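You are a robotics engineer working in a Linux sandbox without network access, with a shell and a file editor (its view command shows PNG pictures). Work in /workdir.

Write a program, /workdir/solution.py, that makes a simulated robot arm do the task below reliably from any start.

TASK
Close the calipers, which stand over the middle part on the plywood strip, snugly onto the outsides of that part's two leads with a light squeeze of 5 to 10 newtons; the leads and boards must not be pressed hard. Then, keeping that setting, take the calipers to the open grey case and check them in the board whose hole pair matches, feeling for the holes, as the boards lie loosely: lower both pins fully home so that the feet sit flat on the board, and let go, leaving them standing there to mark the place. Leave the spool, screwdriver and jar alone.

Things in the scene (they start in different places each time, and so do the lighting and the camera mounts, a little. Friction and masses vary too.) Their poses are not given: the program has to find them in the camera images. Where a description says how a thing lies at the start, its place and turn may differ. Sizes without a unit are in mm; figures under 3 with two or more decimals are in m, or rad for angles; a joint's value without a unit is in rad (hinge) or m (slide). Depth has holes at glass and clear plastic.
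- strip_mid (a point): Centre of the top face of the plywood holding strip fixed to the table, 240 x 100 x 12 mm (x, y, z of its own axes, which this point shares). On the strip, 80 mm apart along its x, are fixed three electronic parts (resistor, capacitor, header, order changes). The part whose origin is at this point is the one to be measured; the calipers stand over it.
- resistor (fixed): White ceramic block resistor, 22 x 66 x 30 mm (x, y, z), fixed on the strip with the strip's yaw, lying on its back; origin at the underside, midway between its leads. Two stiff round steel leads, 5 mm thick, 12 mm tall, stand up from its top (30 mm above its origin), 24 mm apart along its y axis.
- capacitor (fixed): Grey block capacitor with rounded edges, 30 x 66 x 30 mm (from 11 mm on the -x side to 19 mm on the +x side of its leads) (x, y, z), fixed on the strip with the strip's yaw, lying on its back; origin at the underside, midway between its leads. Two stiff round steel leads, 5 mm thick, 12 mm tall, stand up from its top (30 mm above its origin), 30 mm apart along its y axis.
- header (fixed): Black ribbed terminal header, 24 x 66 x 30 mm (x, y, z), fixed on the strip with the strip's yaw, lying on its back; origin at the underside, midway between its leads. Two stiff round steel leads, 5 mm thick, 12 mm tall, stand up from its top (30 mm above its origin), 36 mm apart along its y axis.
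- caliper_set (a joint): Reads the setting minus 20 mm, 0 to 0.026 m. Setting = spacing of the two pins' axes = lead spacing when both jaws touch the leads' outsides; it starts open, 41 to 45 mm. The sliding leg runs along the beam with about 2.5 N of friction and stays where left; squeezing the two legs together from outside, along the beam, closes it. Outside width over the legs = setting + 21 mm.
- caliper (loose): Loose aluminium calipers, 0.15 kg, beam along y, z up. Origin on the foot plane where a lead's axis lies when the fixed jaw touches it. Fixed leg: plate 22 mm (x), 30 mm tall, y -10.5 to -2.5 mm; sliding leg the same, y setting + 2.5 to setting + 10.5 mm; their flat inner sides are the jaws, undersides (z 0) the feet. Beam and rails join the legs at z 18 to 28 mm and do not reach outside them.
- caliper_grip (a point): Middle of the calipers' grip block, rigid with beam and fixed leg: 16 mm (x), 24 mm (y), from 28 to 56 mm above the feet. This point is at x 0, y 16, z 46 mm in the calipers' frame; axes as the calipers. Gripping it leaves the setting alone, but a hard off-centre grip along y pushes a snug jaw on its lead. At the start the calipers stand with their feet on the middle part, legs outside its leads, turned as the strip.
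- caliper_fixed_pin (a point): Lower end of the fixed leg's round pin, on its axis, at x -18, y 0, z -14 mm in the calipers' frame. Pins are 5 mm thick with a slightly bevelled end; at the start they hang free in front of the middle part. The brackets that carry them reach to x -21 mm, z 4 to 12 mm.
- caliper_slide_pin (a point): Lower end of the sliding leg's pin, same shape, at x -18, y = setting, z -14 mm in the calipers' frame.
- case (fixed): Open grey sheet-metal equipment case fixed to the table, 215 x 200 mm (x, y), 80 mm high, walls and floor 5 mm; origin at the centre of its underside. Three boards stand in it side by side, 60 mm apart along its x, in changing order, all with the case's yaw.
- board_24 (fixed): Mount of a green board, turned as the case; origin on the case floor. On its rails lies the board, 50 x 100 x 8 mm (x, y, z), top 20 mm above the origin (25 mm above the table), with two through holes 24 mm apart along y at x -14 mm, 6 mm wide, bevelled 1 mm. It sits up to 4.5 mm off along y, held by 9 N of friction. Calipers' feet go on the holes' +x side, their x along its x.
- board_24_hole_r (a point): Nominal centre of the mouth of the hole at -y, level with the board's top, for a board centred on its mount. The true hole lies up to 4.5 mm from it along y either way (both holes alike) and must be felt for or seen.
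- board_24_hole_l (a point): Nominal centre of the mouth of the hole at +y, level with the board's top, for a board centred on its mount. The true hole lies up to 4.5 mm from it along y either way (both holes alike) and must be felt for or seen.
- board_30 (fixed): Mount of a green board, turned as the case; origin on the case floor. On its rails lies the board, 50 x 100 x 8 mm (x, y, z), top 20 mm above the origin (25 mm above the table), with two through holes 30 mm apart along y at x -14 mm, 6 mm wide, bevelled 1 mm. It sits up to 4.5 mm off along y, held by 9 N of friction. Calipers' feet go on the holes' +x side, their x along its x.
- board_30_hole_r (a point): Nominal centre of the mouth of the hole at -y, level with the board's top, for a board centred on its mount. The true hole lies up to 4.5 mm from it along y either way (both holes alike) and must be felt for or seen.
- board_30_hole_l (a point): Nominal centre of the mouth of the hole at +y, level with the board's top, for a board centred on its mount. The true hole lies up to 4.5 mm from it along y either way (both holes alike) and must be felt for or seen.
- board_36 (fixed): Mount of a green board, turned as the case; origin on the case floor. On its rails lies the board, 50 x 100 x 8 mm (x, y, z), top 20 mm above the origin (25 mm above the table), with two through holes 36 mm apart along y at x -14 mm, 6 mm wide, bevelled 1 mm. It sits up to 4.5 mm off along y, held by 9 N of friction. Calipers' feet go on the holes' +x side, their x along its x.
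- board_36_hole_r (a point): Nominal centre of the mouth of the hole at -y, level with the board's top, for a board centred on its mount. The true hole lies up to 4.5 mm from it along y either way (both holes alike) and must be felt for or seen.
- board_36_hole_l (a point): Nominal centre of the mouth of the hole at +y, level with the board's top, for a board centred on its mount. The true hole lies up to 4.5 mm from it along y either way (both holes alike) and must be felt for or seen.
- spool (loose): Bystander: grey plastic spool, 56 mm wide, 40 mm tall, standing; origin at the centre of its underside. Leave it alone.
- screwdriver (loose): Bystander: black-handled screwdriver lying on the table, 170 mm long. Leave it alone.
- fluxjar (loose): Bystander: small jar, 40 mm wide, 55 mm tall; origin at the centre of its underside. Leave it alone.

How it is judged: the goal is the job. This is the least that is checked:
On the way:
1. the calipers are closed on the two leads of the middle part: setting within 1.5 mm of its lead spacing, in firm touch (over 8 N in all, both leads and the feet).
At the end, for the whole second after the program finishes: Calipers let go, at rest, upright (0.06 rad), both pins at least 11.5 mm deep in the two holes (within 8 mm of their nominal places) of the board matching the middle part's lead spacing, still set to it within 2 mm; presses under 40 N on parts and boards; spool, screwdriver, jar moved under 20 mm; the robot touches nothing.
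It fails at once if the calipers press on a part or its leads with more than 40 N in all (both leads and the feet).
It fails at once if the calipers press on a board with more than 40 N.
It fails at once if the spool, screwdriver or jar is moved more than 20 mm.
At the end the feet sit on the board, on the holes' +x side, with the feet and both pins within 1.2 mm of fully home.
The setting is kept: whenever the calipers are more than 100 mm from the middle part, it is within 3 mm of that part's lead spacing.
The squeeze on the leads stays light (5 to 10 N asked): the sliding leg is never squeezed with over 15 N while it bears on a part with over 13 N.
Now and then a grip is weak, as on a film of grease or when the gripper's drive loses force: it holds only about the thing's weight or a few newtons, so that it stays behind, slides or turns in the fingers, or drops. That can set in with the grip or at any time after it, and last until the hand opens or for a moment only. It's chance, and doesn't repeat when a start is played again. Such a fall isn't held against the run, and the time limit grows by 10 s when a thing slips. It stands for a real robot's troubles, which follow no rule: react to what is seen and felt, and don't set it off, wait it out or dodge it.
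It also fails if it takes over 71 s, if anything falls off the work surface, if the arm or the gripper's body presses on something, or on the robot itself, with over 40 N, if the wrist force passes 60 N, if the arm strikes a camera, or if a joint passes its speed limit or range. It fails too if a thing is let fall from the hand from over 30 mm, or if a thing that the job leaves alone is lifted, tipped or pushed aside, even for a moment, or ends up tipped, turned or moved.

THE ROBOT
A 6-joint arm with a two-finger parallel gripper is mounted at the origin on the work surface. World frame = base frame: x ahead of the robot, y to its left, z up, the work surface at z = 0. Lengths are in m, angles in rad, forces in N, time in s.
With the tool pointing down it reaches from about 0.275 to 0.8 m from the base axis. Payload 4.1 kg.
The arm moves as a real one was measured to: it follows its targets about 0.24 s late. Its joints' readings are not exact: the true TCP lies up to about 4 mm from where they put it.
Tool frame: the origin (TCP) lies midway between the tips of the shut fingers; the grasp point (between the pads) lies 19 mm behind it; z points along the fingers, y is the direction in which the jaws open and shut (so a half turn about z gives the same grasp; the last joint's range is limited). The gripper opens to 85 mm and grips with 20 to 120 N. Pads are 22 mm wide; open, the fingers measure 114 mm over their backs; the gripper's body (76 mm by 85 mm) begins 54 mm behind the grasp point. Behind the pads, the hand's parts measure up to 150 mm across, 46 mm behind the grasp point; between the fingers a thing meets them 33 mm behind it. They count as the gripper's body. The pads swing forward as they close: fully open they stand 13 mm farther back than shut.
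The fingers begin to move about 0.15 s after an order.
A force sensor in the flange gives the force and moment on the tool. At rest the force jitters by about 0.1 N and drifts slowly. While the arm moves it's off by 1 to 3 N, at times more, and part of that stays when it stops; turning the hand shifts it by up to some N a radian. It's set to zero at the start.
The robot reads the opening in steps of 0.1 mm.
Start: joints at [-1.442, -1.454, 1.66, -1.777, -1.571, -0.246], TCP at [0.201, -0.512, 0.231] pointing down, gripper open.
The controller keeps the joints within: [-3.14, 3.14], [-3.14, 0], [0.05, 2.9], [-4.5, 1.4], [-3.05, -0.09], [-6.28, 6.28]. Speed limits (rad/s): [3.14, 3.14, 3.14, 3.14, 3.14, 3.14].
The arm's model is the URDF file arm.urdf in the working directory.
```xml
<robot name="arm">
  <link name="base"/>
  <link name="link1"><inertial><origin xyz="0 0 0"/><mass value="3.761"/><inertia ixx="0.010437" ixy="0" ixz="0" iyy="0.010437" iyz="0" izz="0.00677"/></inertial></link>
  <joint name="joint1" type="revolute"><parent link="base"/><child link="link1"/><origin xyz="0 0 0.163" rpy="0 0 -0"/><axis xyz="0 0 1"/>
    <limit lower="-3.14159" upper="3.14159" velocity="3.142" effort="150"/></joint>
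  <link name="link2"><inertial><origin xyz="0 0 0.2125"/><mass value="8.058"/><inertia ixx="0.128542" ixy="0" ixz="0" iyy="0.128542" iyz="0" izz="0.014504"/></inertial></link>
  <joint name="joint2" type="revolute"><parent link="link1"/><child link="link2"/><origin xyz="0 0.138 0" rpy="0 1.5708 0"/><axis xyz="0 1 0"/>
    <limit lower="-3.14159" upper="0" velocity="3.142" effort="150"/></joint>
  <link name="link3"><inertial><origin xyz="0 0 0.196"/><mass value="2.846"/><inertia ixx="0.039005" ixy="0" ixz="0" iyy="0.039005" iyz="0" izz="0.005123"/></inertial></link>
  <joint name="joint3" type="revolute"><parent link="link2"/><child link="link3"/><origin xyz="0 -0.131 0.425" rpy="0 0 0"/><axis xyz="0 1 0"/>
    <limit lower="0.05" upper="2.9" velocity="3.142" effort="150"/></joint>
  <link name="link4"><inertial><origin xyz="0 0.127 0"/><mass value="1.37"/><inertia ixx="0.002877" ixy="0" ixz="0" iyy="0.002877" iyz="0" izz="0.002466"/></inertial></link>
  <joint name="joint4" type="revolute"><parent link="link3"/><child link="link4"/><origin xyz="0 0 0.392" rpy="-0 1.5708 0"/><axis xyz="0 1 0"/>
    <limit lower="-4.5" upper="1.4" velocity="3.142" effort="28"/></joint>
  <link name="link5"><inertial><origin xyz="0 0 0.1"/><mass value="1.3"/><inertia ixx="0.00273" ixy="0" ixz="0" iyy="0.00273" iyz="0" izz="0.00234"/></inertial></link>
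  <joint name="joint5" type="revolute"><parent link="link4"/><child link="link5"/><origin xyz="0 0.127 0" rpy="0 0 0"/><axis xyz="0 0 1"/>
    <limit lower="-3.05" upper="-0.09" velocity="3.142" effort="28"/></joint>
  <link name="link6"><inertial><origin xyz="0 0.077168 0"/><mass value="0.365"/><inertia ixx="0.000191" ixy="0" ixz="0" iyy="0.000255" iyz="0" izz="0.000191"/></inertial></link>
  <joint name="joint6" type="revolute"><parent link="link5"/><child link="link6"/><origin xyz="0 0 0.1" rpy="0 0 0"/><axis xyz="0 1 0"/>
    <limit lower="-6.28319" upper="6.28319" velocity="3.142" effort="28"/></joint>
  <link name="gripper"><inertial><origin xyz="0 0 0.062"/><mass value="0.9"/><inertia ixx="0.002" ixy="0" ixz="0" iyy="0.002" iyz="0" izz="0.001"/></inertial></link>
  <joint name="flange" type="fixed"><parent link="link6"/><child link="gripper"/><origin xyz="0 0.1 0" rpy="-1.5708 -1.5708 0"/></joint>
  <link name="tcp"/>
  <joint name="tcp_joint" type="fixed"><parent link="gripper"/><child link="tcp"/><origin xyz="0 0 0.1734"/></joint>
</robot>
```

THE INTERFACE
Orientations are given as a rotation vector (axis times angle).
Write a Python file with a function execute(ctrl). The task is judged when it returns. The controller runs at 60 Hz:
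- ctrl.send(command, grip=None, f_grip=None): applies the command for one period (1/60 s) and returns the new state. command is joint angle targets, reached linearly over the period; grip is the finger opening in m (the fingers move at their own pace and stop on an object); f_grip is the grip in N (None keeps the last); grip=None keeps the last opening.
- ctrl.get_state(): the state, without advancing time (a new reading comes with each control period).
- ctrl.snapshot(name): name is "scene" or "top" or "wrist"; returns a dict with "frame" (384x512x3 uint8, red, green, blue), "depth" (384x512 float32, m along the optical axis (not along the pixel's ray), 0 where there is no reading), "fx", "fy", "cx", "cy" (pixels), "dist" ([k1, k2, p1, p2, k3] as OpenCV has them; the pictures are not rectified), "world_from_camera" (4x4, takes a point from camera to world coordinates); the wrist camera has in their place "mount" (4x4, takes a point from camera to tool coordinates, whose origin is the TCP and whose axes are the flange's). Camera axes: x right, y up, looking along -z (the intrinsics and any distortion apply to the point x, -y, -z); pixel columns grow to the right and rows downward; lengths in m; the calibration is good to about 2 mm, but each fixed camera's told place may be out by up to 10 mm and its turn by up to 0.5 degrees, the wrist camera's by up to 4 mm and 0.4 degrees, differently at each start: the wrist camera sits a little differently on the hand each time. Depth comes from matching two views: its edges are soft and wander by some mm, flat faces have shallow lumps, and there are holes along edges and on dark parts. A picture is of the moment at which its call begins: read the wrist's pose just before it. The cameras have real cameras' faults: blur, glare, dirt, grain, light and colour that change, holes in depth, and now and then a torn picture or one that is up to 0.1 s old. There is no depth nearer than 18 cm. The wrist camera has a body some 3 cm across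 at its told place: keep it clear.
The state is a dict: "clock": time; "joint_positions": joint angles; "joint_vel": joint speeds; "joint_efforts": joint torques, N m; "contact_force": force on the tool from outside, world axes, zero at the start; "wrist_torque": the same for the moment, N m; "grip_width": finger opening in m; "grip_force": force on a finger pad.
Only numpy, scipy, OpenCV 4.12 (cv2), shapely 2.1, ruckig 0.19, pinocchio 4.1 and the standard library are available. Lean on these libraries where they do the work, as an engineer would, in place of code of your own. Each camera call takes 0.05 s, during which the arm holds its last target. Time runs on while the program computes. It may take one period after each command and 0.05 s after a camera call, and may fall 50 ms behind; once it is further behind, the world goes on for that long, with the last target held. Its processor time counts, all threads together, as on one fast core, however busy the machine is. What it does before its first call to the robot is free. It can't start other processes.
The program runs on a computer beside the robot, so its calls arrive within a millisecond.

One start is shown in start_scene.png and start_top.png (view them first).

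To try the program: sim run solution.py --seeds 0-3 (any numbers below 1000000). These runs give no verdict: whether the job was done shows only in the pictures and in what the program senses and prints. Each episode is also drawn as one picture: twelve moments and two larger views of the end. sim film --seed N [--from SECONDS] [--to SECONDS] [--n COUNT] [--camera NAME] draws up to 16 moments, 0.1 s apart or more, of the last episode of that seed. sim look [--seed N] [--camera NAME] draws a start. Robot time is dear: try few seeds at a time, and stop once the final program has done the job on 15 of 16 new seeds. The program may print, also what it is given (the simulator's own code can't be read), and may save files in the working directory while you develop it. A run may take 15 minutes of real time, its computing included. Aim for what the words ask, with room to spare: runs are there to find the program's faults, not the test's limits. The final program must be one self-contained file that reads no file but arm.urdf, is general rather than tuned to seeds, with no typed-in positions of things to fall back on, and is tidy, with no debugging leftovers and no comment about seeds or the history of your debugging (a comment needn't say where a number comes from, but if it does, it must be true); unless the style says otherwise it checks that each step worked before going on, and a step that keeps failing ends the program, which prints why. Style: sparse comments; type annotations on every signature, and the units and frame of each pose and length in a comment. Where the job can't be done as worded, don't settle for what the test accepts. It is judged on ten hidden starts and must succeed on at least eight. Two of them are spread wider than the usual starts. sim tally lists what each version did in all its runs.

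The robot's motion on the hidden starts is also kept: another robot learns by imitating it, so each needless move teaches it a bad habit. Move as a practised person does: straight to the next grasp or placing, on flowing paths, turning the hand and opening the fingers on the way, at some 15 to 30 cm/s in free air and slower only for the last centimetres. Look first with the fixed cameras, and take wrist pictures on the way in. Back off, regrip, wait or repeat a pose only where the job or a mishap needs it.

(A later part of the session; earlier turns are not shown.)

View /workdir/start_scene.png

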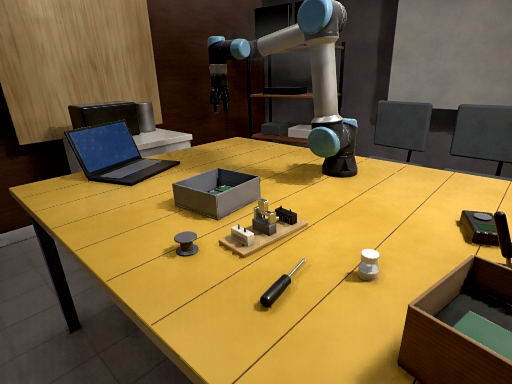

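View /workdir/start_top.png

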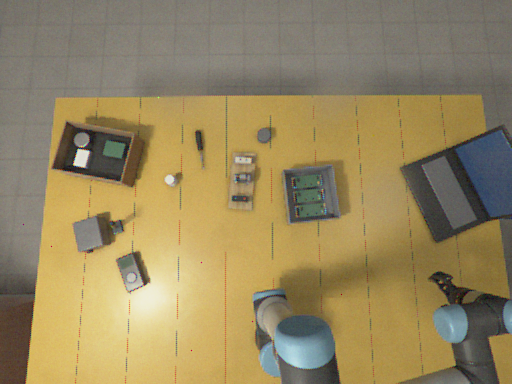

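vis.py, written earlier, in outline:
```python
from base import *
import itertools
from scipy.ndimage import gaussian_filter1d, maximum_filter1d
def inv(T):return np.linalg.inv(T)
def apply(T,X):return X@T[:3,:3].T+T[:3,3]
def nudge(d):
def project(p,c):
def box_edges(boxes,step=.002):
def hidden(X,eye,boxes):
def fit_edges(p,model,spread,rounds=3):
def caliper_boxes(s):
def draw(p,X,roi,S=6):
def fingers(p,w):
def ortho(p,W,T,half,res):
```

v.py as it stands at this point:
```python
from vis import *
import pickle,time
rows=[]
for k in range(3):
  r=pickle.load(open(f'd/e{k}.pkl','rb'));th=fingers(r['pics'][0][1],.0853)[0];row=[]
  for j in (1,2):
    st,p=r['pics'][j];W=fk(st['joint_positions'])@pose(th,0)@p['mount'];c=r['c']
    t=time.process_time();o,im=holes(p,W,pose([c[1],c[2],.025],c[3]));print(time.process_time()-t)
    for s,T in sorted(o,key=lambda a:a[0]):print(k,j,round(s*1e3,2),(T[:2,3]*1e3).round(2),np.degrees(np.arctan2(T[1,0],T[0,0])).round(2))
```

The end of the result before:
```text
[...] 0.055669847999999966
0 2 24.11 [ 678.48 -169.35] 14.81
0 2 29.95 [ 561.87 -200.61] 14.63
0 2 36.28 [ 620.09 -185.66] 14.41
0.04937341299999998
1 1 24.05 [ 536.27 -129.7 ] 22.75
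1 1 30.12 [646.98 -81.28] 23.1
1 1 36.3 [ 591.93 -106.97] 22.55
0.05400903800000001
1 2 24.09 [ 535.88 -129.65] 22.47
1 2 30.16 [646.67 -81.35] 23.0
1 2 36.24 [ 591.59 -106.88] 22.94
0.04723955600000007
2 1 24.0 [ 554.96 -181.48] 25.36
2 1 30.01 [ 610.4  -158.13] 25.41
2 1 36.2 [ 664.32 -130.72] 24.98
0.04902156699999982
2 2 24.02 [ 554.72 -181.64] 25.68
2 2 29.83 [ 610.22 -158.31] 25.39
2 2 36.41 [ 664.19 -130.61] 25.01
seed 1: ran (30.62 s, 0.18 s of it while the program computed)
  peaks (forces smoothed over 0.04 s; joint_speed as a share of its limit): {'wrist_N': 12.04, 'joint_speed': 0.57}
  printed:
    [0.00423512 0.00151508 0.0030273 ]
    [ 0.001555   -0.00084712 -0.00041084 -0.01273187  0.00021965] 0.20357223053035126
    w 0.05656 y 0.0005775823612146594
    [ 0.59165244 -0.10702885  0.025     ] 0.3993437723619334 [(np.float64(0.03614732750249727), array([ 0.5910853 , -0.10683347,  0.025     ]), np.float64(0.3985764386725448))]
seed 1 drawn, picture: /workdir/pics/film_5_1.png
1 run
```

```bash
cd /workdir; cat > v.py <<'E'
from vis import *
import pickle
r=pickle.load(open('d/f0.pkl','rb'));I=[p[1]['frame'][...,::-1] for p in r['pics']][3:]
I+=[I[0]*0]*(12-len(I))
cv2.imwrite('pics/a.png',np.vstack([np.hstack(I[i:i+4]) for i in(0,4,8)]))
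for n,(x,s,g,tag) in enumerate(r['log']):
  if tag and tag!='carry' and n%4==0:
    T=fk(s['joint_positions']);R=T[:3,:3]@DOWN[:3,:3]
    print(tag,round(s['clock'],2),(np.array(x[:3])@R*1e3).round(2)[1:],(T[:3,3]@R*1e3).round(2)[1:],round(g*1e3,2),round(s['grip_width']*1e3,2),round(s['grip_force'],2),(s['contact_force']@R).round(1))
E
python3 v.py
```

View /workdir/pics/a.png

```text
sq 6.12 [39.2  52.59] [39.2 52.6] 85.0 85.01 0.0 [-6.2  3.5  0.6]
sq 6.18 [39.2  52.59] [39.2 52.6] 85.0 85.01 0.0 [-6.2  3.4  0.7]
sq 6.25 [39.2  52.59] [39.2  52.59] 67.22 85.01 0.0 [-6.2  3.7  0.7]
sq 6.32 [39.2  52.59] [39.2  52.59] 67.22 85.01 0.0 [-6.4  3.4  0.4]
sq 6.38 [39.21 52.59] [39.2  52.59] 67.22 83.66 0.0 [-6.3  3.7  0.4]
sq 6.45 [39.21 52.59] [39.2  52.59] 67.22 75.04 0.0 [-6.4  3.5  0.7]
sq 6.52 [39.21 52.59] [39.2  52.59] 67.22 67.54 0.0 [-6.5  3.5  0.6]
sq 6.58 [39.21 52.59] [39.2  52.59] 67.22 67.2 0.0 [-6.3  3.5  0.7]
sq 6.65 [39.21 52.59] [39.2  52.59] 67.22 67.2 0.0 [-6.3  3.8  0.6]
sq 6.72 [39.21 52.59] [39.2  52.59] 67.22 67.2 0.0 [-6.2  3.6  0.6]
sq 6.78 [39.21 52.59] [39.2  52.59] 67.07 67.2 0.0 [-6.2  3.5  0.6]
sq 6.85 [39.21 52.59] [39.2  52.59] 66.87 67.2 0.0 [-6.2  3.6  0.8]
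sq 6.92 [39.21 52.59] [39.2  52.59] 66.67 67.09 0.0 [-6.3  3.7  0.6]
sq 6.98 [39.21 52.59] [39.2  52.59] 66.47 66.98 0.0 [-6.2  3.6  0.4]
sq 7.05 [39.21 52.59] [39.2  52.59] 66.27 66.75 0.0 [-6.1  3.4  0.5]
sq 7.12 [39.21 52.59] [39.2  52.59] 66.07 66.53 0.0 [-6.4  3.7  0.8]
sq 7.18 [39.21 52.59] [39.2  52.59] 65.87 66.3 0.0 [-6.4  3.4  0.6]
sq 7.25 [39.21 52.59] [39.2  52.59] 65.67 66.19 0.0 [-6.4  3.6  0.7]
sq 7.32 [39.21 52.59] [39.2  52.59] 65.47 65.97 0.0 [-6.2  3.4  1. ]
sq 7.38 [39.21 52.59] [39.2  52.59] 65.27 65.74 0.0 [-6.2  3.7  0.8]
sq 7.45 [39.21 52.59] [39.2  52.59] 65.07 65.52 0.0 [-6.1  3.4  0.6]
sq 7.52 [39.21 52.59] [39.2  52.59] 64.87 65.3 0.0 [-6.4  3.6  0.8]
sq 7.58 [39.21 52.59] [39.2  52.59] 64.67 65.18 0.0 [-6.4  3.4  0.8]
sq 7.65 [39.21 52.59] [39.2  52.59] 64.47 64.96 0.0 [-6.1  3.5  0.6]
sq 7.72 [39.21 52.59] [39.2  52.59] 64.27 64.74 0.0 [-6.2  3.6  0.9]
sq 7.78 [39.21 52.59] [39.2  52.59] 64.07 64.51 0.0 [-6.3  3.4  0.5]
sq 7.85 [39.21 52.59] [39.2  52.59] 63.87 64.29 0.02 [-6.3  3.7  0.8]
sq 7.92 [39.2  52.56] [39.23 52.57] 63.67 64.18 0.19 [-6.4  3.7  1. ]
sq 7.98 [39.19 52.54] [39.23 52.57] 63.47 63.95 0.95 [-6.5  3.6  2.1]
sq 8.05 [39.19 52.49] [39.22 52.57] 63.27 63.84 2.82 [-6.4  3.8  2.3]
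sq 8.12 [39.19 52.43] [39.22 52.54] 63.07 63.62 2.89 [-6.6  3.7  3.2]
sq 8.18 [39.19 52.36] [39.21 52.52] 62.87 63.39 2.96 [-5.9  3.6  3.5]
sq 8.25 [39.18 52.3 ] [39.21 52.5 ] 62.67 63.17 3.03 [-6.4  3.9  3.9]
sq 8.32 [39.18 52.24] [39.21 52.48] 62.47 63.06 3.1 [-6.6  3.8  4.4]
sq 8.38 [39.18 52.18] [39.21 52.46] 62.27 62.83 3.17 [-6.4  3.9  5.2]
sq 8.45 [39.17 52.12] [39.21 52.44] 62.07 62.61 3.24 [-6.3  4.1  5.2]
sq 8.52 [39.17 52.06] [39.2  52.42] 61.87 62.38 3.31 [-6.9  4.1  6.3]
sq 8.58 [39.17 52.01] [39.19 52.4 ] 61.67 62.27 3.37 [-6.7  4.   6.4]
sq 8.65 [39.18 51.96] [39.17 52.39] 61.47 62.05 3.43 [-6.7  3.9  6.8]
sq 8.72 [39.18 51.9 ] [39.15 52.37] 61.27 61.82 3.47 [-6.8  3.8  7.1]
sq 8.78 [39.18 51.86] [39.13 52.36] 61.07 61.6 3.54 [-6.7  3.9  7.5]
sq 8.85 [39.19 51.82] [39.12 52.34] 60.87 61.38 3.54 [-6.5  3.6  7.8]
sq 8.92 [39.2  51.78] [39.11 52.33] 60.67 61.26 3.54 [-6.6  3.6  7.6]
sq 8.98 [39.2  51.76] [39.1  52.32] 60.47 61.04 3.56 [-6.4  3.7  7.6]
sq 9.05 [39.2  51.75] [39.09 52.31] 60.27 60.82 3.57 [-6.3  3.4  7.7]
sq 9.12 [39.2  51.72] [39.08 52.3 ] 60.07 60.59 3.61 [-6.6  3.1  8.5]
sq 9.18 [39.19 51.7 ] [39.08 52.3 ] 59.87 60.48 3.6 [-6.1  3.   8. ]
sq 9.25 [39.2  51.69] [39.07 52.29] 59.67 60.26 3.65 [-6.1  3.2  8.5]
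sq 9.32 [39.2  51.65] [39.07 52.28] 59.47 60.03 3.64 [-6.5  3.6  8.3]
sq 9.38 [39.2  51.65] [39.07 52.27] 59.27 59.81 3.66 [-6.5  3.3  8.3]
sq 9.45 [39.2  51.65] [39.07 52.27] 59.07 59.58 3.68 [-6.3  3.2  8.6]
sq 9.52 [39.2  51.63] [39.07 52.27] 58.87 59.47 3.69 [-6.2  3.4  8.6]
sq 9.58 [39.2  51.62] [39.07 52.26] 58.67 59.25 3.74 [-6.7  3.5  9.1]
sq 9.65 [39.2  51.59] [39.06 52.26] 58.47 59.02 3.67 [-6.2  3.3  8.7]
sq 9.72 [39.2 51.6] [39.06 52.25] 58.27 58.8 3.71 [-5.9  3.2  8.8]
sq 9.78 [39.2  51.59] [39.06 52.25] 58.07 58.69 3.72 [-5.9  3.3  8.6]
sq 9.85 [39.2 51.6] [39.06 52.25] 57.87 58.46 3.72 [-6.3  3.5  8.9]
sq 9.92 [39.2  51.59] [39.06 52.25] 57.67 58.24 3.74 [-6.3  3.2  8.7]
sq 9.98 [39.19 51.56] [39.09 52.24] 57.52 58.02 4.2 [-6.5  4.1  9.6]
sq 10.05 [39.17 51.53] [39.12 52.24] 57.52 57.9 4.52 [-6.5  4.7 10.4]
sq 10.12 [39.23 51.48] [39.17 52.23] 57.52 57.68 4.86 [-7.   4.9 10.7]
sq 10.18 [39.26 51.48] [39.2  52.24] 57.52 57.68 4.72 [-6.7  4.8 10.9]
sq 10.25 [39.29 51.48] [39.23 52.24] 57.52 57.68 4.68 [-6.8  4.4 10.7]
sq 10.32 [39.31 51.49] [39.25 52.24] 57.42 57.68 4.69 [-6.8  4.4 10.9]
sq 10.38 [39.33 51.49] [39.27 52.24] 57.42 57.68 4.7 [-6.7  4.2 10.8]
sq 10.45 [39.33 51.48] [39.29 52.24] 57.42 57.57 4.82 [-6.9  4.8 11.7]
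sq 10.52 [39.4  51.48] [39.32 52.25] 57.42 57.57 4.59 [-6.8  4.3 11.5]
sq 10.58 [39.42 51.49] [39.33 52.25] 57.42 57.57 4.49 [-6.1  4.  10.3]
sq 10.65 [39.4  51.49] [39.35 52.24] 57.32 57.57 4.53 [-6.3  4.1 10.8]
sq 10.72 [39.4  51.49] [39.36 52.24] 57.32 57.57 4.34 [-6.5  4.  10.5]
sq 10.78 [39.4  51.48] [39.37 52.24] 57.32 57.46 4.69 [-6.4  4.7 11.2]
sq 10.85 [39.42 51.47] [39.38 52.24] 57.32 57.46 4.57 [-6.4  4.3 11. ]
sq 10.92 [39.41 51.47] [39.39 52.24] 57.32 57.46 4.59 [-6.3  4.1 10.8]
sq 10.98 [39.41 51.47] [39.39 52.24] 57.22 57.46 4.59 [-6.3  4.1 11. ]
sq 11.05 [39.41 51.47] [39.39 52.24] 57.22 57.46 4.59 [-6.2  4.2 10.9]
sq 11.12 [39.41 51.47] [39.4  52.24] 57.22 57.34 4.72 [-6.5  4.6 11.5]
sq 11.18 [39.42 51.47] [39.43 52.22] 57.22 57.34 4.58 [-5.9  4.2 10.4]
sq 11.25 [39.42 51.47] [39.44 52.22] 57.22 57.34 4.59 [-6.   4.2 10.6]
sq 11.32 [39.42 51.47] [39.43 52.23] 57.12 57.34 4.59 [-5.9  4.  10.7]
sq 11.38 [39.42 51.47] [39.43 52.23] 57.12 57.34 4.59 [-5.8  4.  10.6]
sq 11.45 [39.47 51.47] [39.45 52.22] 57.12 57.23 4.84 [-6.2  4.5 11.2]
sq 11.52 [39.48 51.45] [39.46 52.22] 57.12 57.23 4.72 [-6.   4.2 11.2]
sq 11.58 [39.45 51.45] [39.46 52.22] 57.12 57.23 4.67 [-5.7  4.  11. ]
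sq 11.65 [39.45 51.46] [39.46 52.23] 57.02 57.23 4.68 [-6.   4.1 10.9]
sq 11.72 [39.45 51.46] [39.47 52.23] 57.02 57.23 4.68 [-6.1  3.9 10.9]
sq 11.78 [39.45 51.45] [39.48 52.22] 57.02 57.23 4.93 [-6.5  4.3 11.4]
sq 11.85 [39.44 51.44] [39.49 52.22] 57.02 57.12 4.84 [-6.5  4.1 11.5]
sq 11.92 [39.48 51.44] [39.49 52.22] 57.02 57.12 4.85 [-6.8  4.4 11.3]
sq 11.98 [39.45 51.44] [39.49 52.23] 56.92 57.12 4.85 [-6.3  4.  11.1]
sq 12.05 [39.45 51.44] [39.49 52.23] 56.92 57.12 4.85 [-6.7  4.  11.3]
sq 12.12 [39.45 51.43] [39.5  52.22] 56.92 57.12 5.09 [-6.7  4.6 12. ]
sq 12.18 [39.52 51.41] [39.52 52.22] 56.92 57.01 5.0 [-6.6  4.3 11.5]
sq 12.25 [39.55 51.42] [39.52 52.23] 56.92 57.01 4.89 [-6.4  4.3 11.6]
sq 12.32 [39.55 51.42] [39.53 52.23] 56.82 57.01 4.77 [-6.7  4.2 11.7]
sq 12.38 [39.51 51.42] [39.54 52.23] 56.82 57.01 4.74 [-6.7  3.9 11.6]
sq 12.45 [39.52 51.42] [39.55 52.23] 56.82 57.01 4.88 [-6.4  4.3 11.4]
sq 12.52 [39.6  51.42] [39.58 52.21] 56.82 56.9 4.75 [-6.2  4.6 11.1]
sq 12.58 [39.58 51.44] [39.59 52.21] 56.82 56.9 4.78 [-6.1  4.4 10.9]
sq 12.65 [39.64 51.43] [39.6  52.21] 56.72 56.9 4.62 [-6.1  4.4 11.4]
sq 12.72 [39.61 51.43] [39.61 52.21] 56.72 56.9 4.64 [-6.3  4.2 11.3]
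sq 12.78 [39.62 51.43] [39.63 52.21] 56.72 56.9 4.98 [-6.6  4.8 11.8]
sq 12.85 [39.68 51.43] [39.64 52.22] 56.72 56.9 4.83 [-6.1  4.6 11.6]
sq 12.92 [39.7  51.42] [39.65 52.21] 56.72 56.9 4.71 [-6.6  4.3 11.6]
sq 12.98 [39.69 51.42] [39.66 52.22] 56.62 56.9 4.66 [-6.2  4.  11.2]
sq 13.05 [39.69 51.43] [39.67 52.22] 56.62 56.9 4.67 [-6.5  3.9 11.5]
sq 13.12 [39.69 51.42] [39.68 52.22] 56.62 56.78 5.18 [-6.5  4.1 12.1]
sq 13.18 [39.69 51.42] [39.7  52.23] 56.62 56.78 5.42 [-6.5  3.9 11.7]
sq 13.25 [39.69 51.42] [39.7  52.23] 56.62 56.78 5.43 [-6.6  3.9 11.7]
sq 13.32 [39.69 51.42] [39.7  52.23] 56.52 56.78 5.43 [-6.7  4.  11.9]
sq 13.38 [39.69 51.42] [39.7  52.23] 56.52 56.78 5.43 [-6.5  4.2 11.8]
sq 13.45 [39.69 51.4 ] [39.69 52.22] 56.52 56.67 6.24 [-6.9  3.8 12.3]
sq 13.52 [39.69 51.4 ] [39.7  52.23] 56.52 56.67 6.54 [-6.7  4.4 12.3]
sq 13.58 [39.7  51.41] [39.7  52.23] 56.52 56.67 6.54 [-7.   4.  12.2]
sq 13.65 [39.69 51.41] [39.7  52.23] 56.42 56.67 6.55 [-6.5  4.  12.2]
sq 13.72 [39.7 51.4] [39.71 52.23] 56.42 56.67 6.55 [-7.1  3.9 12. ]
sq 13.78 [39.7 51.4] [39.71 52.23] 56.42 56.67 7.38 [-7.1  4.2 12.6]
sq 13.85 [39.7  51.38] [39.71 52.23] 56.42 56.56 7.69 [-6.9  4.1 12.3]
sq 13.92 [39.7  51.38] [39.71 52.23] 56.42 56.56 7.69 [-6.8  4.3 12.5]
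sq 13.98 [39.7  51.39] [39.7  52.23] 56.32 56.56 7.69 [-6.8  4.1 12.6]
sq 14.05 [39.7  51.38] [39.71 52.23] 56.32 56.56 7.69 [-6.6  4.2 12.2]
sq 14.12 [39.74 51.37] [39.7  52.23] 56.32 56.56 8.59 [-7.1  4.  12.8]
sq 14.18 [39.71 51.37] [39.71 52.23] 56.32 56.56 8.85 [-6.8  3.8 13. ]
sq 14.25 [39.71 51.37] [39.71 52.23] 56.32 56.56 8.85 [-7.   4.2 12.8]
sq 14.32 [39.71 51.37] [39.71 52.23] 56.32 56.56 8.86 [-7.2  3.9 12.6]
sq 14.38 [39.71 51.37] [39.71 52.23] 56.32 56.56 8.85 [-7.1  4.  12.7]
sq 14.45 [39.71 51.37] [39.71 52.23] 56.32 56.56 8.85 [-7.4  4.1 12.8]
sq 14.52 [39.71 51.37] [39.71 52.23] 56.32 56.56 8.86 [-7.   4.1 12.7]
sq 14.58 [39.71 51.37] [39.71 52.23] 56.32 56.56 8.86 [-7.3  4.1 12.6]
open 14.7 [39.71 51.37] [39.71 52.23] 62.56 56.56 8.86 [-6.7  4.1 12.7]
open 14.77 [39.71 51.37] [39.71 52.23] 62.56 56.56 8.86 [-6.8  4.1 12.8]
open 14.83 [39.71 51.49] [39.71 52.29] 62.56 57.9 0.0 [-5.2  3.8  0.7]
open 14.9 [39.76 52.42] [39.77 52.59] 62.56 62.5 0.0 [-5.6  4.   0. ]
open 14.97 [39.78 52.55] [39.78 52.59] 62.56 62.61 0.0 [-5.8  3.8  0.3]
open 15.03 [39.78 52.58] [39.78 52.59] 62.56 62.61 0.0 [-5.8  3.6  0.5]
open 15.1 [39.78 52.66] [39.78 52.59] 62.56 62.61 0.0 [-5.8  3.3  0.4]
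open 15.17 [39.59 54.81] [39.78 52.6 ] 62.56 62.61 0.0 [-6.   3.7  0.3]
open 15.23 [39.07 60.97] [39.76 52.94] 62.56 62.61 0.0 [-5.9  3.8 -0.2]
open 15.3 [38.46 68.44] [39.65 54.32] 62.56 62.61 0.0 [-6.   3.8 -1. ]
open 15.37 [37.9  74.69] [39.39 57.41] 62.56 62.61 0.0 [-5.2  2.9  0.3]
open 15.43 [37.59 78.14] [38.99 61.79] 62.56 62.61 0.0 [-5.4  3.   0.2]
open 15.5 [37.62 77.59] [38.56 66.56] 62.56 62.61 0.0 [-4.9  2.8 -0.7]
open 15.57 [37.74 75.86] [38.18 70.52] 62.56 62.61 0.0 [-5.6  3.5 -0.4]
open 15.63 [37.78 75.32] [37.96 72.98] 62.56 62.61 0.0 [-6.   2.9 -0.4]
open 15.7 [37.78 75.38] [37.86 74.24] 62.56 62.61 0.0 [-6.1  3.1 -0.3]
open 15.77 [37.78 75.48] [37.83 74.89] 62.56 62.61 0.0 [-5.5  4.1 -0.6]
open 15.83 [37.78 75.53] [37.81 75.21] 62.56 62.61 0.0 [-5.9  3.8 -0.6]
grip 15.9 [37.78 75.53] [37.79 75.37] 27.0 62.61 0.0 [-6.   3.8 -0.7]
grip 15.97 [37.78 75.57] [37.79 75.47] 27.0 62.61 0.0 [-6.2  4.  -0.6]
grip 16.03 [37.78 75.59] [37.79 75.53] 27.0 61.15 0.0 [-6.7  3.8 -0.7]
grip 16.1 [37.78 75.59] [37.78 75.56] 27.0 51.86 0.0 [-6.1  3.6 -0.4]
grip 16.17 [37.78 75.59] [37.78 75.57] 27.0 41.89 0.0 [-6.2  3.6 -0.5]
grip 16.23 [37.78 75.59] [37.78 75.58] 27.0 31.81 0.0 [-6.4  3.6 -0.5]
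grip 16.3 [37.78 75.59] [37.78 75.58] 27.0 27.1 0.0 [-6.4  3.8 -0.6]
grip 16.37 [37.78 75.59] [37.78 75.58] 27.0 26.99 0.0 [-6.5  3.5 -0.4]
grip 16.48 [37.78 75.59] [37.78 75.59] 0.0 26.99 0.0 [-6.5  3.4 -0.2]
grip 16.55 [37.78 75.59] [37.78 75.59] 0.0 26.99 0.0 [-6.6  4.  -0.5]
grip 16.62 [37.77 75.41] [37.79 75.53] 0.0 23.41 30.56 [-6.7  3.9  0.3]
grip 16.68 [37.76 75.4 ] [37.78 75.52] 0.0 23.41 30.83 [-6.3  4.2  1.3]
grip 16.75 [37.76 75.4 ] [37.78 75.52] 0.0 23.41 30.83 [-6.5  4.3  1.5]
grip 16.82 [37.76 75.41] [37.78 75.52] 0.0 23.41 30.83 [-6.7  4.3  1.5]
grip 16.88 [37.76 75.4 ] [37.78 75.52] 0.0 23.41 30.83 [-6.4  4.   1.1]
grip 16.95 [37.76 75.4 ] [37.78 75.52] 0.0 23.41 30.83 [-6.7  4.1  1.2]
grip 17.02 [37.76 75.4 ] [37.78 75.52] 0.0 23.41 30.83 [-6.4  4.3  1.1]
grip 17.08 [37.76 75.4 ] [37.78 75.52] 0.0 23.41 30.83 [-6.5  4.1  1.4]
lift 17.2 [37.76 76.76] [37.78 75.52] 0.0 23.41 30.83 [-6.3  4.   1.2]
lift 17.27 [37.77 81.98] [37.8  75.74] 0.0 23.41 30.38 [-5.5  3.6 -2.3]
lift 17.33 [37.8  92.12] [37.82 76.87] 0.0 23.41 30.34 [-6.   3.4 -4. ]
lift 17.4 [ 37.82 103.98] [37.84 79.88] 0.0 23.41 30.34 [-5.8  2.8 -3.3]
lift 17.47 [ 37.83 115.18] [37.84 85.31] 0.0 23.41 30.39 [-4.8  3.1 -2.4]
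lift 17.53 [ 37.82 125.09] [37.81 92.79] 0.0 23.41 30.43 [-4.8  3.8 -2.2]
lift 17.6 [ 37.81 134.91] [ 37.77 101.5 ] 0.0 23.41 30.43 [-5.4  3.5 -1.3]
lift 17.67 [ 37.8  143.45] [ 37.75 110.83] 0.0 23.41 30.43 [-5.4  3.4 -1.8]
lift 17.73 [ 37.79 148.29] [ 37.73 120.31] 0.0 23.41 30.43 [-5.2  3.3 -1.5]
lift 17.8 [ 37.78 148.35] [ 37.71 129.08] 0.0 23.41 30.44 [-6.2  3.3 -0.5]
lift 17.87 [ 37.76 146.58] [ 37.7  136.02] 0.0 23.41 30.44 [-4.9  3.  -0.7]
lift 17.93 [ 37.76 145.35] [ 37.71 140.54] 0.0 23.41 30.44 [-5.8  4.3 -0.7]
lift 18.0 [ 37.76 145.39] [ 37.73 143.01] 0.0 23.41 30.44 [-5.6  3.4 -1. ]
lift 18.07 [ 37.77 145.53] [ 37.76 144.26] 0.0 23.41 30.44 [-5.4  3.5 -1.4]
lift 18.13 [ 37.78 145.64] [ 37.78 144.9 ] 0.0 23.41 30.44 [-5.4  3.1 -1.4]
lift 18.2 [ 37.79 145.69] [ 37.79 145.24] 0.0 23.41 30.44 [-5.3  2.6 -1.2]
ins 22.2 [-329.84   77.21] [-329.78   77.09] 0.0 23.41 30.46 [-5.2  3.4 -0.6]
ins 22.27 [-329.85   77.2 ] [-329.79   77.08] 0.0 23.41 30.46 [-5.   3.3 -1. ]
ins 22.33 [-329.85   77.19] [-329.79   77.07] 0.0 23.41 30.46 [-5.2  3.5 -0.8]
ins 22.4 [-329.85   76.72] [-329.79   77.07] 0.0 23.41 30.47 [-5.2  3.7 -0.9]
ins 22.47 [-329.85   76.42] [-329.8    77.01] 0.0 23.41 30.46 [-5.2  3.6 -0.6]
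ins 22.53 [-329.85   76.16] [-329.79   76.85] 0.0 23.41 30.46 [-5.1  3.7 -0.7]
ins 22.6 [-329.85   75.9 ] [-329.79   76.64] 0.0 23.41 30.46 [-5.1  4.1 -0.4]
ins 22.67 [-329.85   75.63] [-329.79   76.4 ] 0.0 23.41 30.46 [-5.1  3.6 -0.7]
ins 22.73 [-329.85   75.37] [-329.79   76.15] 0.0 23.41 30.46 [-5.   3.4 -1. ]
ins 22.8 [-329.85   75.1 ] [-329.79   75.89] 0.0 23.41 30.46 [-4.9  3.8 -0.6]
ins 22.87 [-329.85   74.85] [-329.79   75.63] 0.0 23.41 30.46 [-4.5  3.5 -0.5]
ins 22.93 [-329.85   74.57] [-329.79   75.36] 0.0 23.41 30.46 [-4.3  3.7 -0.4]
ins 23.0 [-329.85   74.3 ] [-329.79   75.1 ] 0.0 23.41 30.46 [-5.2  3.9 -0.3]
ins 23.07 [-329.85   74.04] [-329.79   74.83] 0.0 23.41 30.46 [-4.7  4.6 -0.2]
ins 23.13 [-329.85   73.77] [-329.79   74.56] 0.0 23.41 30.46 [-5.1  3.9 -0.3]
ins 23.2 [-329.85   73.5 ] [-329.79   74.29] 0.0 23.41 30.46 [-4.5  4.  -0.4]
ins 23.27 [-329.85   73.25] [-329.79   74.03] 0.0 23.41 30.46 [-4.6  3.6 -0.6]
ins 23.33 [-329.85   72.98] [-329.79   73.76] 0.0 23.41 30.46 [-5.   3.6 -0.3]
ins 23.4 [-329.85   72.71] [-329.79   73.5 ] 0.0 23.41 30.46 [-4.9  3.2 -0.8]
ins 23.47 [-329.85   72.44] [-329.79   73.23] 0.0 23.41 30.46 [-4.7  3.6 -0.4]
ins 23.53 [-329.85   72.18] [-329.79   72.97] 0.0 23.41 30.46 [-4.7  3.6 -0.8]
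ins 23.6 [-329.85   71.91] [-329.79   72.7 ] 0.0 23.41 30.46 [-4.7  3.7 -0.7]
ins 23.67 [-329.85   71.65] [-329.79   72.43] 0.0 23.41 30.46 [-4.8  3.5 -0.8]
ins 23.73 [-329.85   71.38] [-329.79   72.17] 0.0 23.41 30.46 [-4.8  3.5 -1. ]
ins 23.8 [-329.85   71.11] [-329.79   71.9 ] 0.0 23.41 30.46 [-4.7  3.3 -0.9]
ins 23.87 [-329.85   70.85] [-329.79   71.63] 0.0 23.41 30.46 [-4.9  3.3 -0.8]
ins 23.93 [-329.85   70.58] [-329.79   71.36] 0.0 23.41 30.46 [-4.7  3.2 -1.2]
ins 24.0 [-329.85   70.31] [-329.79   71.1 ] 0.0 23.41 30.46 [-4.5  3.8 -1. ]
ins 24.07 [-329.85   70.05] [-329.79   70.83] 0.0 23.41 30.46 [-5.   3.3 -1.3]
ins 24.13 [-329.85   69.78] [-329.79   70.57] 0.0 23.41 30.46 [-5.3  3.3 -1. ]
ins 24.2 [-329.85   69.5 ] [-329.79   70.3 ] 0.0 23.41 30.46 [-5.1  3.5 -0.7]
ins 24.27 [-329.85   69.24] [-329.79   70.03] 0.0 23.41 30.46 [-5.4  3.6 -0.6]
ins 24.33 [-329.85   68.98] [-329.79   69.76] 0.0 23.41 30.46 [-5.2  3.6 -0.7]
ins 24.4 [-329.85   68.71] [-329.79   69.5 ] 0.0 23.41 30.46 [-5.   3.8 -1.2]
ins 24.47 [-329.85   68.45] [-329.79   69.23] 0.0 23.41 30.46 [-5.5  3.6 -0.9]
ins 24.53 [-329.85   68.18] [-329.79   68.97] 0.0 23.41 30.46 [-5.1  3.8 -0.9]
ins 24.6 [-329.85   67.91] [-329.79   68.7 ] 0.0 23.41 30.46 [-4.9  3.5 -1.1]
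ins 24.67 [-329.85   67.64] [-329.79   68.43] 0.0 23.41 30.46 [-4.7  3.6 -0.8]
ins 24.73 [-329.85   67.37] [-329.79   68.16] 0.0 23.41 30.46 [-4.7  3.7 -0.8]
ins 24.8 [-329.85   67.11] [-329.79   67.9 ] 0.0 23.41 30.46 [-5.   3.8 -0.9]
ins 24.87 [-329.85   66.85] [-329.79   67.63] 0.0 23.41 30.46 [-5.1  3.2 -0.6]
ins 24.93 [-329.85   66.58] [-329.79   67.37] 0.0 23.41 30.46 [-4.7  3.5 -0.9]
ins 25.0 [-329.85   66.3 ] [-329.79   67.1 ] 0.0 23.41 30.46 [-4.7  3.1 -0.8]
ins 25.07 [-329.85   66.05] [-329.79   66.83] 0.0 23.41 30.46 [-4.8  3.1 -1. ]
ins 25.13 [-329.85   65.77] [-329.79   66.56] 0.0 23.41 30.46 [-4.6  3.7 -0.7]
ins 25.2 [-329.85   65.51] [-329.79   66.3 ] 0.0 23.41 30.46 [-4.6  3.5 -0.4]
ins 25.27 [-329.85   65.24] [-329.79   66.03] 0.0 23.41 30.46 [-4.6  3.4 -0.3]
ins 25.33 [-329.85   64.98] [-329.79   65.77] 0.0 23.41 30.46 [-4.5  3.6 -0.6]
ins 25.4 [-329.85   64.71] [-329.79   65.5 ] 0.0 23.41 30.46 [-4.9  3.5 -0.7]
ins 25.47 [-329.85   64.44] [-329.79   65.23] 0.0 23.41 30.46 [-5.   3.6 -0.7]
ins 25.53 [-329.85   64.18] [-329.79   64.97] 0.0 23.41 30.46 [-4.5  3.4 -1.1]
ins 25.6 [-329.85   63.9 ] [-329.79   64.69] 0.0 23.41 30.46 [-4.7  3.6 -0.7]
ins 25.67 [-329.85   63.64] [-329.79   64.43] 0.0 23.41 30.46 [-4.4  3.3 -0.9]
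ins 25.73 [-329.85   63.37] [-329.79   64.16] 0.0 23.41 30.46 [-4.3  3.1 -0.8]
ins 25.8 [-329.85   63.1 ] [-329.79   63.9 ] 0.0 23.41 30.46 [-4.5  3.5 -0.8]
ins 25.87 [-329.85   62.85] [-329.79   63.63] 0.0 23.41 30.46 [-4.7  4.  -1.1]
ins 25.93 [-329.85   62.57] [-329.79   63.36] 0.0 23.41 30.46 [-4.6  3.9 -0.7]
ins 26.0 [-329.85   62.3 ] [-329.79   63.1 ] 0.0 23.41 30.46 [-4.5  3.2 -0.8]
ins 26.07 [-329.85   62.05] [-329.79   62.83] 0.0 23.41 30.46 [-4.8  2.9 -1.1]
ins 26.13 [-329.85   61.77] [-329.79   62.56] 0.0 23.41 30.46 [-5.4  3.2 -1.5]
ins 26.2 [-329.85   61.51] [-329.79   62.3 ] 0.0 23.41 30.46 [-5.   3.7 -1.3]
ins 26.27 [-329.85   61.25] [-329.79   62.03] 0.0 23.41 30.46 [-4.8  3.2 -1.1]
ins 26.33 [-329.85   60.97] [-329.79   61.76] 0.0 23.41 30.46 [-4.4  3.1 -1.1]
ins 26.4 [-329.85   60.7 ] [-329.79   61.5 ] 0.0 23.41 30.46 [-4.7  3.3 -1.3]
ins 26.47 [-329.85   60.43] [-329.79   61.23] 0.0 23.41 30.46 [-5.1  3.3 -1.4]
ins 26.53 [-329.85   60.18] [-329.79   60.96] 0.0 23.41 30.46 [-5.4  2.8 -1.4]
ins 26.6 [-329.85   59.91] [-329.79   60.7 ] 0.0 23.41 30.46 [-4.9  3.2 -1.1]
ins 26.67 [-329.85   59.65] [-329.79   60.43] 0.0 23.41 30.46 [-5.   2.9 -0.6]
ins 26.73 [-329.85   59.37] [-329.79   60.16] 0.0 23.41 30.46 [-5.2  3.  -0.7]
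ins 26.8 [-329.85   59.1 ] [-329.79   59.9 ] 0.0 23.41 30.46 [-5.5  2.8 -0.5]
ins 26.87 [-329.85   58.85] [-329.79   59.63] 0.0 23.41 30.46 [-5.   2.7 -0.6]
ins 26.93 [-329.85   58.56] [-329.8    59.35] 0.0 23.41 30.67 [-5.2  3.4  0.8]
ins 27.0 [-329.88   58.03] [-329.89   59.01] 0.0 23.41 30.96 [-5.4  3.7  2.9]
ins 27.07 [-329.9    57.57] [-329.99   58.67] 0.0 23.41 31.25 [-5.7  4.1  5.4]
ins 27.13 [-329.92   57.89] [-330.09   58.34] 0.0 23.41 31.52 [-5.9  4.2  7.3]
ins 27.2 [-329.94   57.57] [-330.14   58.21] 0.0 23.41 31.54 [-6.1  4.2  7.3]
ins 27.27 [-329.94   57.54] [-330.14   58.17] 0.0 23.41 31.54 [-6.3  4.4  7.2]
ins 27.33 [-329.94   57.53] [-330.15   58.16] 0.0 23.41 31.54 [-6.4  4.3  7.4]
ins 27.4 [-329.95   57.52] [-330.15   58.15] 0.0 23.41 31.55 [-6.1  4.5  7.5]
ins 27.47 [-329.94   57.53] [-330.14   58.15] 0.0 23.41 31.55 [-6.5  4.5  7.6]
ins 27.53 [-329.95   57.52] [-330.15   58.14] 0.0 23.41 31.56 [-6.3  4.8  7.4]
rel 27.65 [-329.95   57.52] [-330.15   58.14] 45.0 23.41 31.56 [-6.4  4.5  7.2]
rel 27.72 [-329.95   57.52] [-330.15   58.14] 45.0 23.41 31.56 [-6.3  4.5  7.4]
rel 27.78 [-329.92   57.73] [-330.07   58.2 ] 45.0 26.99 0.0 [-5.3  3.2  0.2]
rel 27.85 [-329.88   58.23] [-329.88   58.32] 45.0 36.74 0.0 [-4.9  3.6  0.2]
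rel 27.92 [-329.87   58.29] [-329.87   58.31] 45.0 44.69 0.0 [-4.9  3.4  0. ]
rel 27.98 [-329.86   58.31] [-329.86   58.31] 45.0 45.02 0.0 [-4.8  3.3  0.1]
rel 28.05 [-329.86   58.31] [-329.86   58.31] 45.0 45.02 0.0 [-4.5  3.3  0.1]
rel 28.17 [-329.86   58.39] [-329.86   58.31] 45.0 45.02 0.0 [-4.7  3.4  0.1]
rel 28.23 [-329.86   60.54] [-329.86   58.32] 45.0 45.02 0.0 [-4.6  3.3 -0. ]
rel 28.3 [-329.85   66.88] [-329.81   58.68] 45.0 45.02 0.0 [-4.5  3.4 -0.3]
rel 28.37 [-329.83   77.84] [-329.77   60.08] 45.0 45.02 0.0 [-4.7  2.6 -0.6]
rel 28.43 [-329.8    92.43] [-329.71   63.7 ] 45.0 45.02 0.0 [-6.   3.1 -1.4]
rel 28.5 [-329.77  108.69] [-329.72   70.16] 45.0 45.02 0.0 [-4.5  3.2 -1.1]
rel 28.57 [-329.76  124.46] [-329.83   79.56] 45.0 45.02 0.0 [-5.2  2.9 -1. ]
rel 28.63 [-329.77  138.22] [-330.02   91.28] 45.0 45.02 0.0 [-5.7  3.2 -1.2]
rel 28.7 [-329.81  148.55] [-330.22  104.3 ] 45.0 45.02 0.0 [-5.1  2.9 -1.2]
rel 28.77 [-329.87  154.18] [-330.39  117.36] 45.0 45.02 0.0 [-4.1  3.3  1.1]
rel 28.83 [-329.93  155.84] [-330.49  129.13] 45.0 45.02 0.0 [-4.9  4.1 -0.1]
rel 28.9 [-329.97  154.55] [-330.49  138.52] 45.0 45.02 0.0 [-4.5  3.5  0.5]
rel 28.97 [-329.99  152.89] [-330.41  145.01] 45.0 45.02 0.0 [-5.   3.3  0.7]
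rel 29.03 [-329.97  152.45] [-330.27  148.84] 45.0 45.02 0.0 [-4.7  3.4  0.6]
rel 29.1 [-329.94  152.63] [-330.12  150.82] 45.0 45.02 0.0 [-4.5  3.8 -0.8]
rel 29.17 [-329.91  152.79] [-330.01  151.84] 45.0 45.02 0.0 [-4.4  3.9 -0.4]
rel 29.23 [-329.88  152.9 ] [-329.94  152.38] 45.0 45.02 0.0 [-4.8  3.1 -0.6]
```

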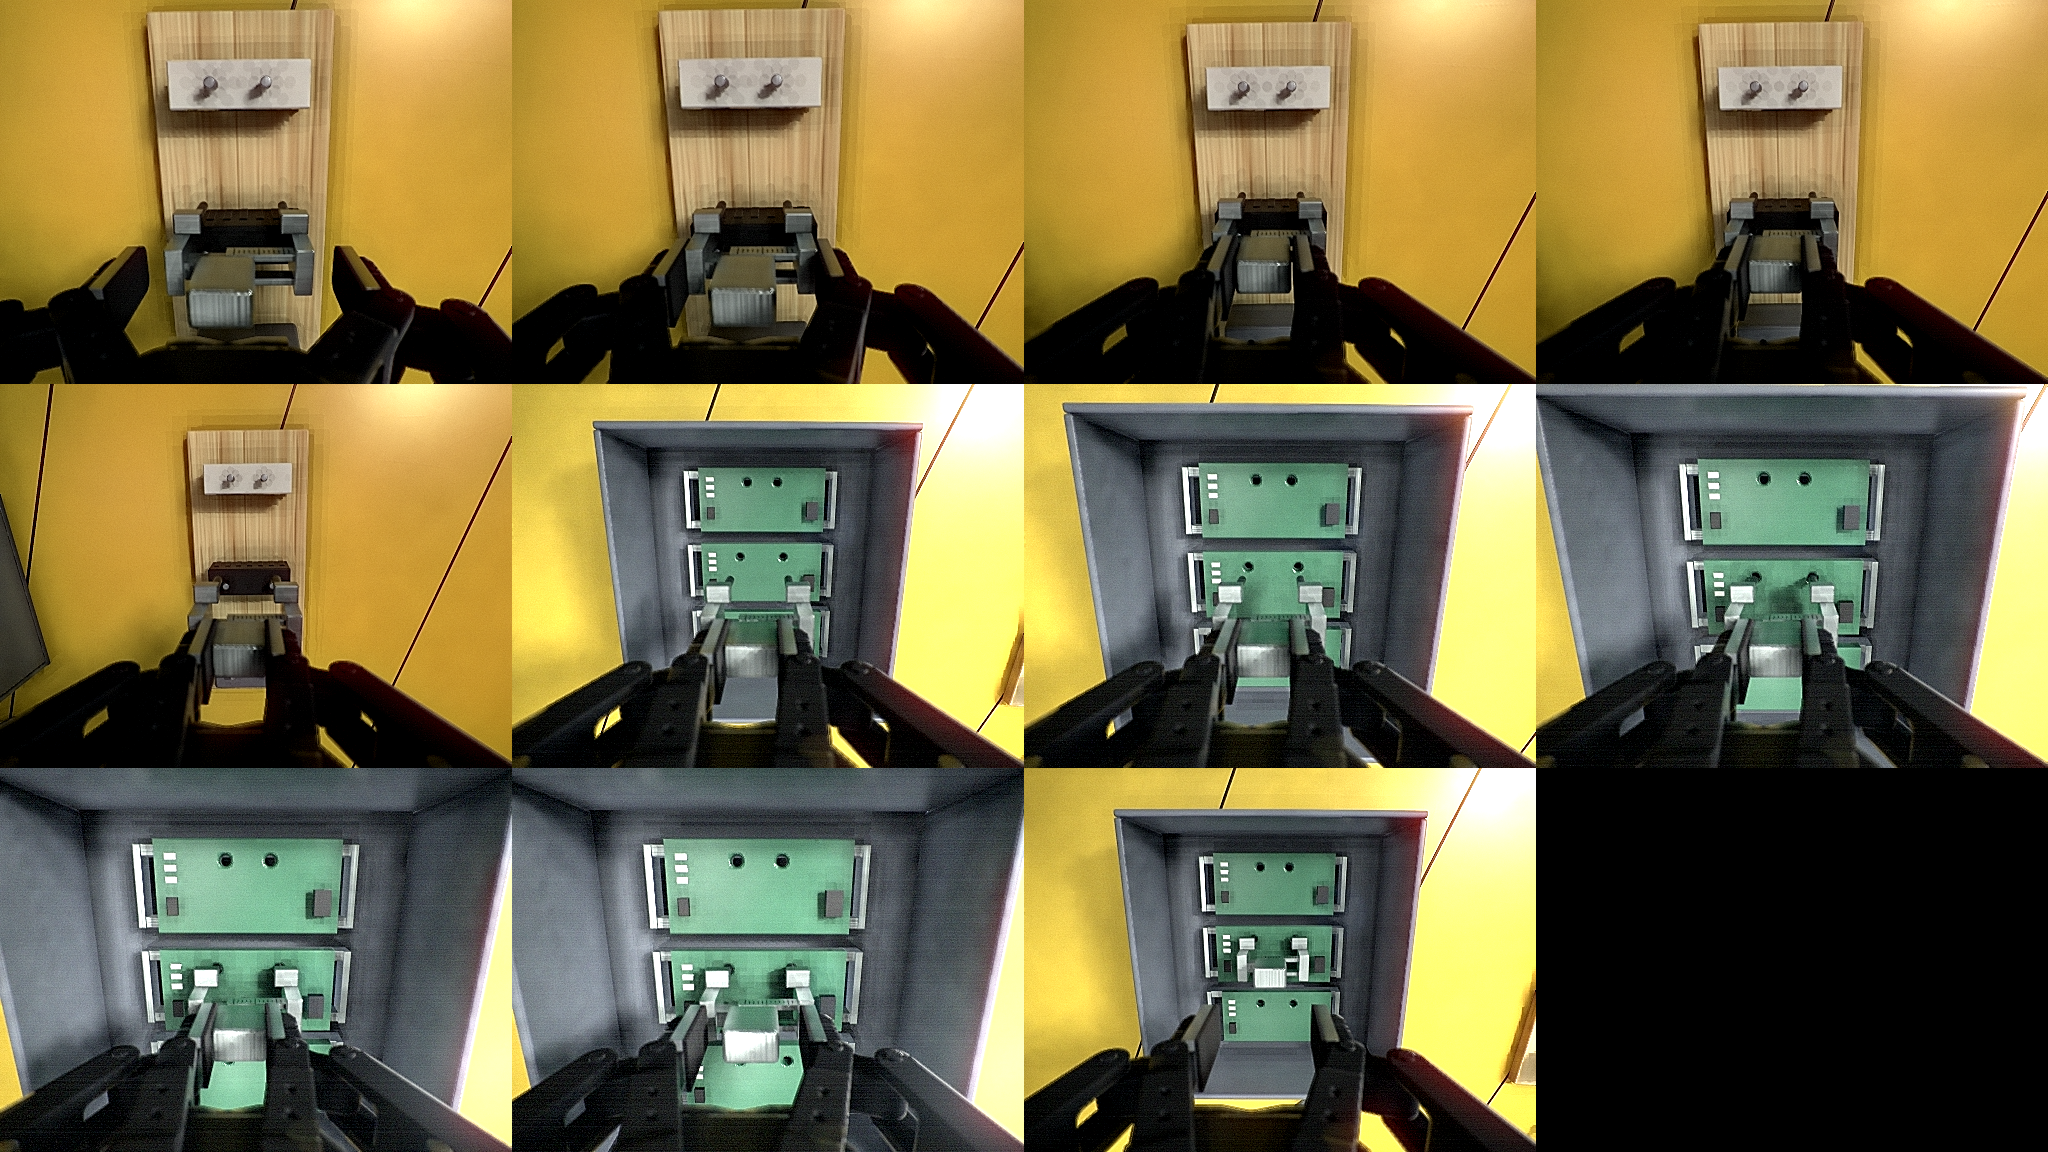

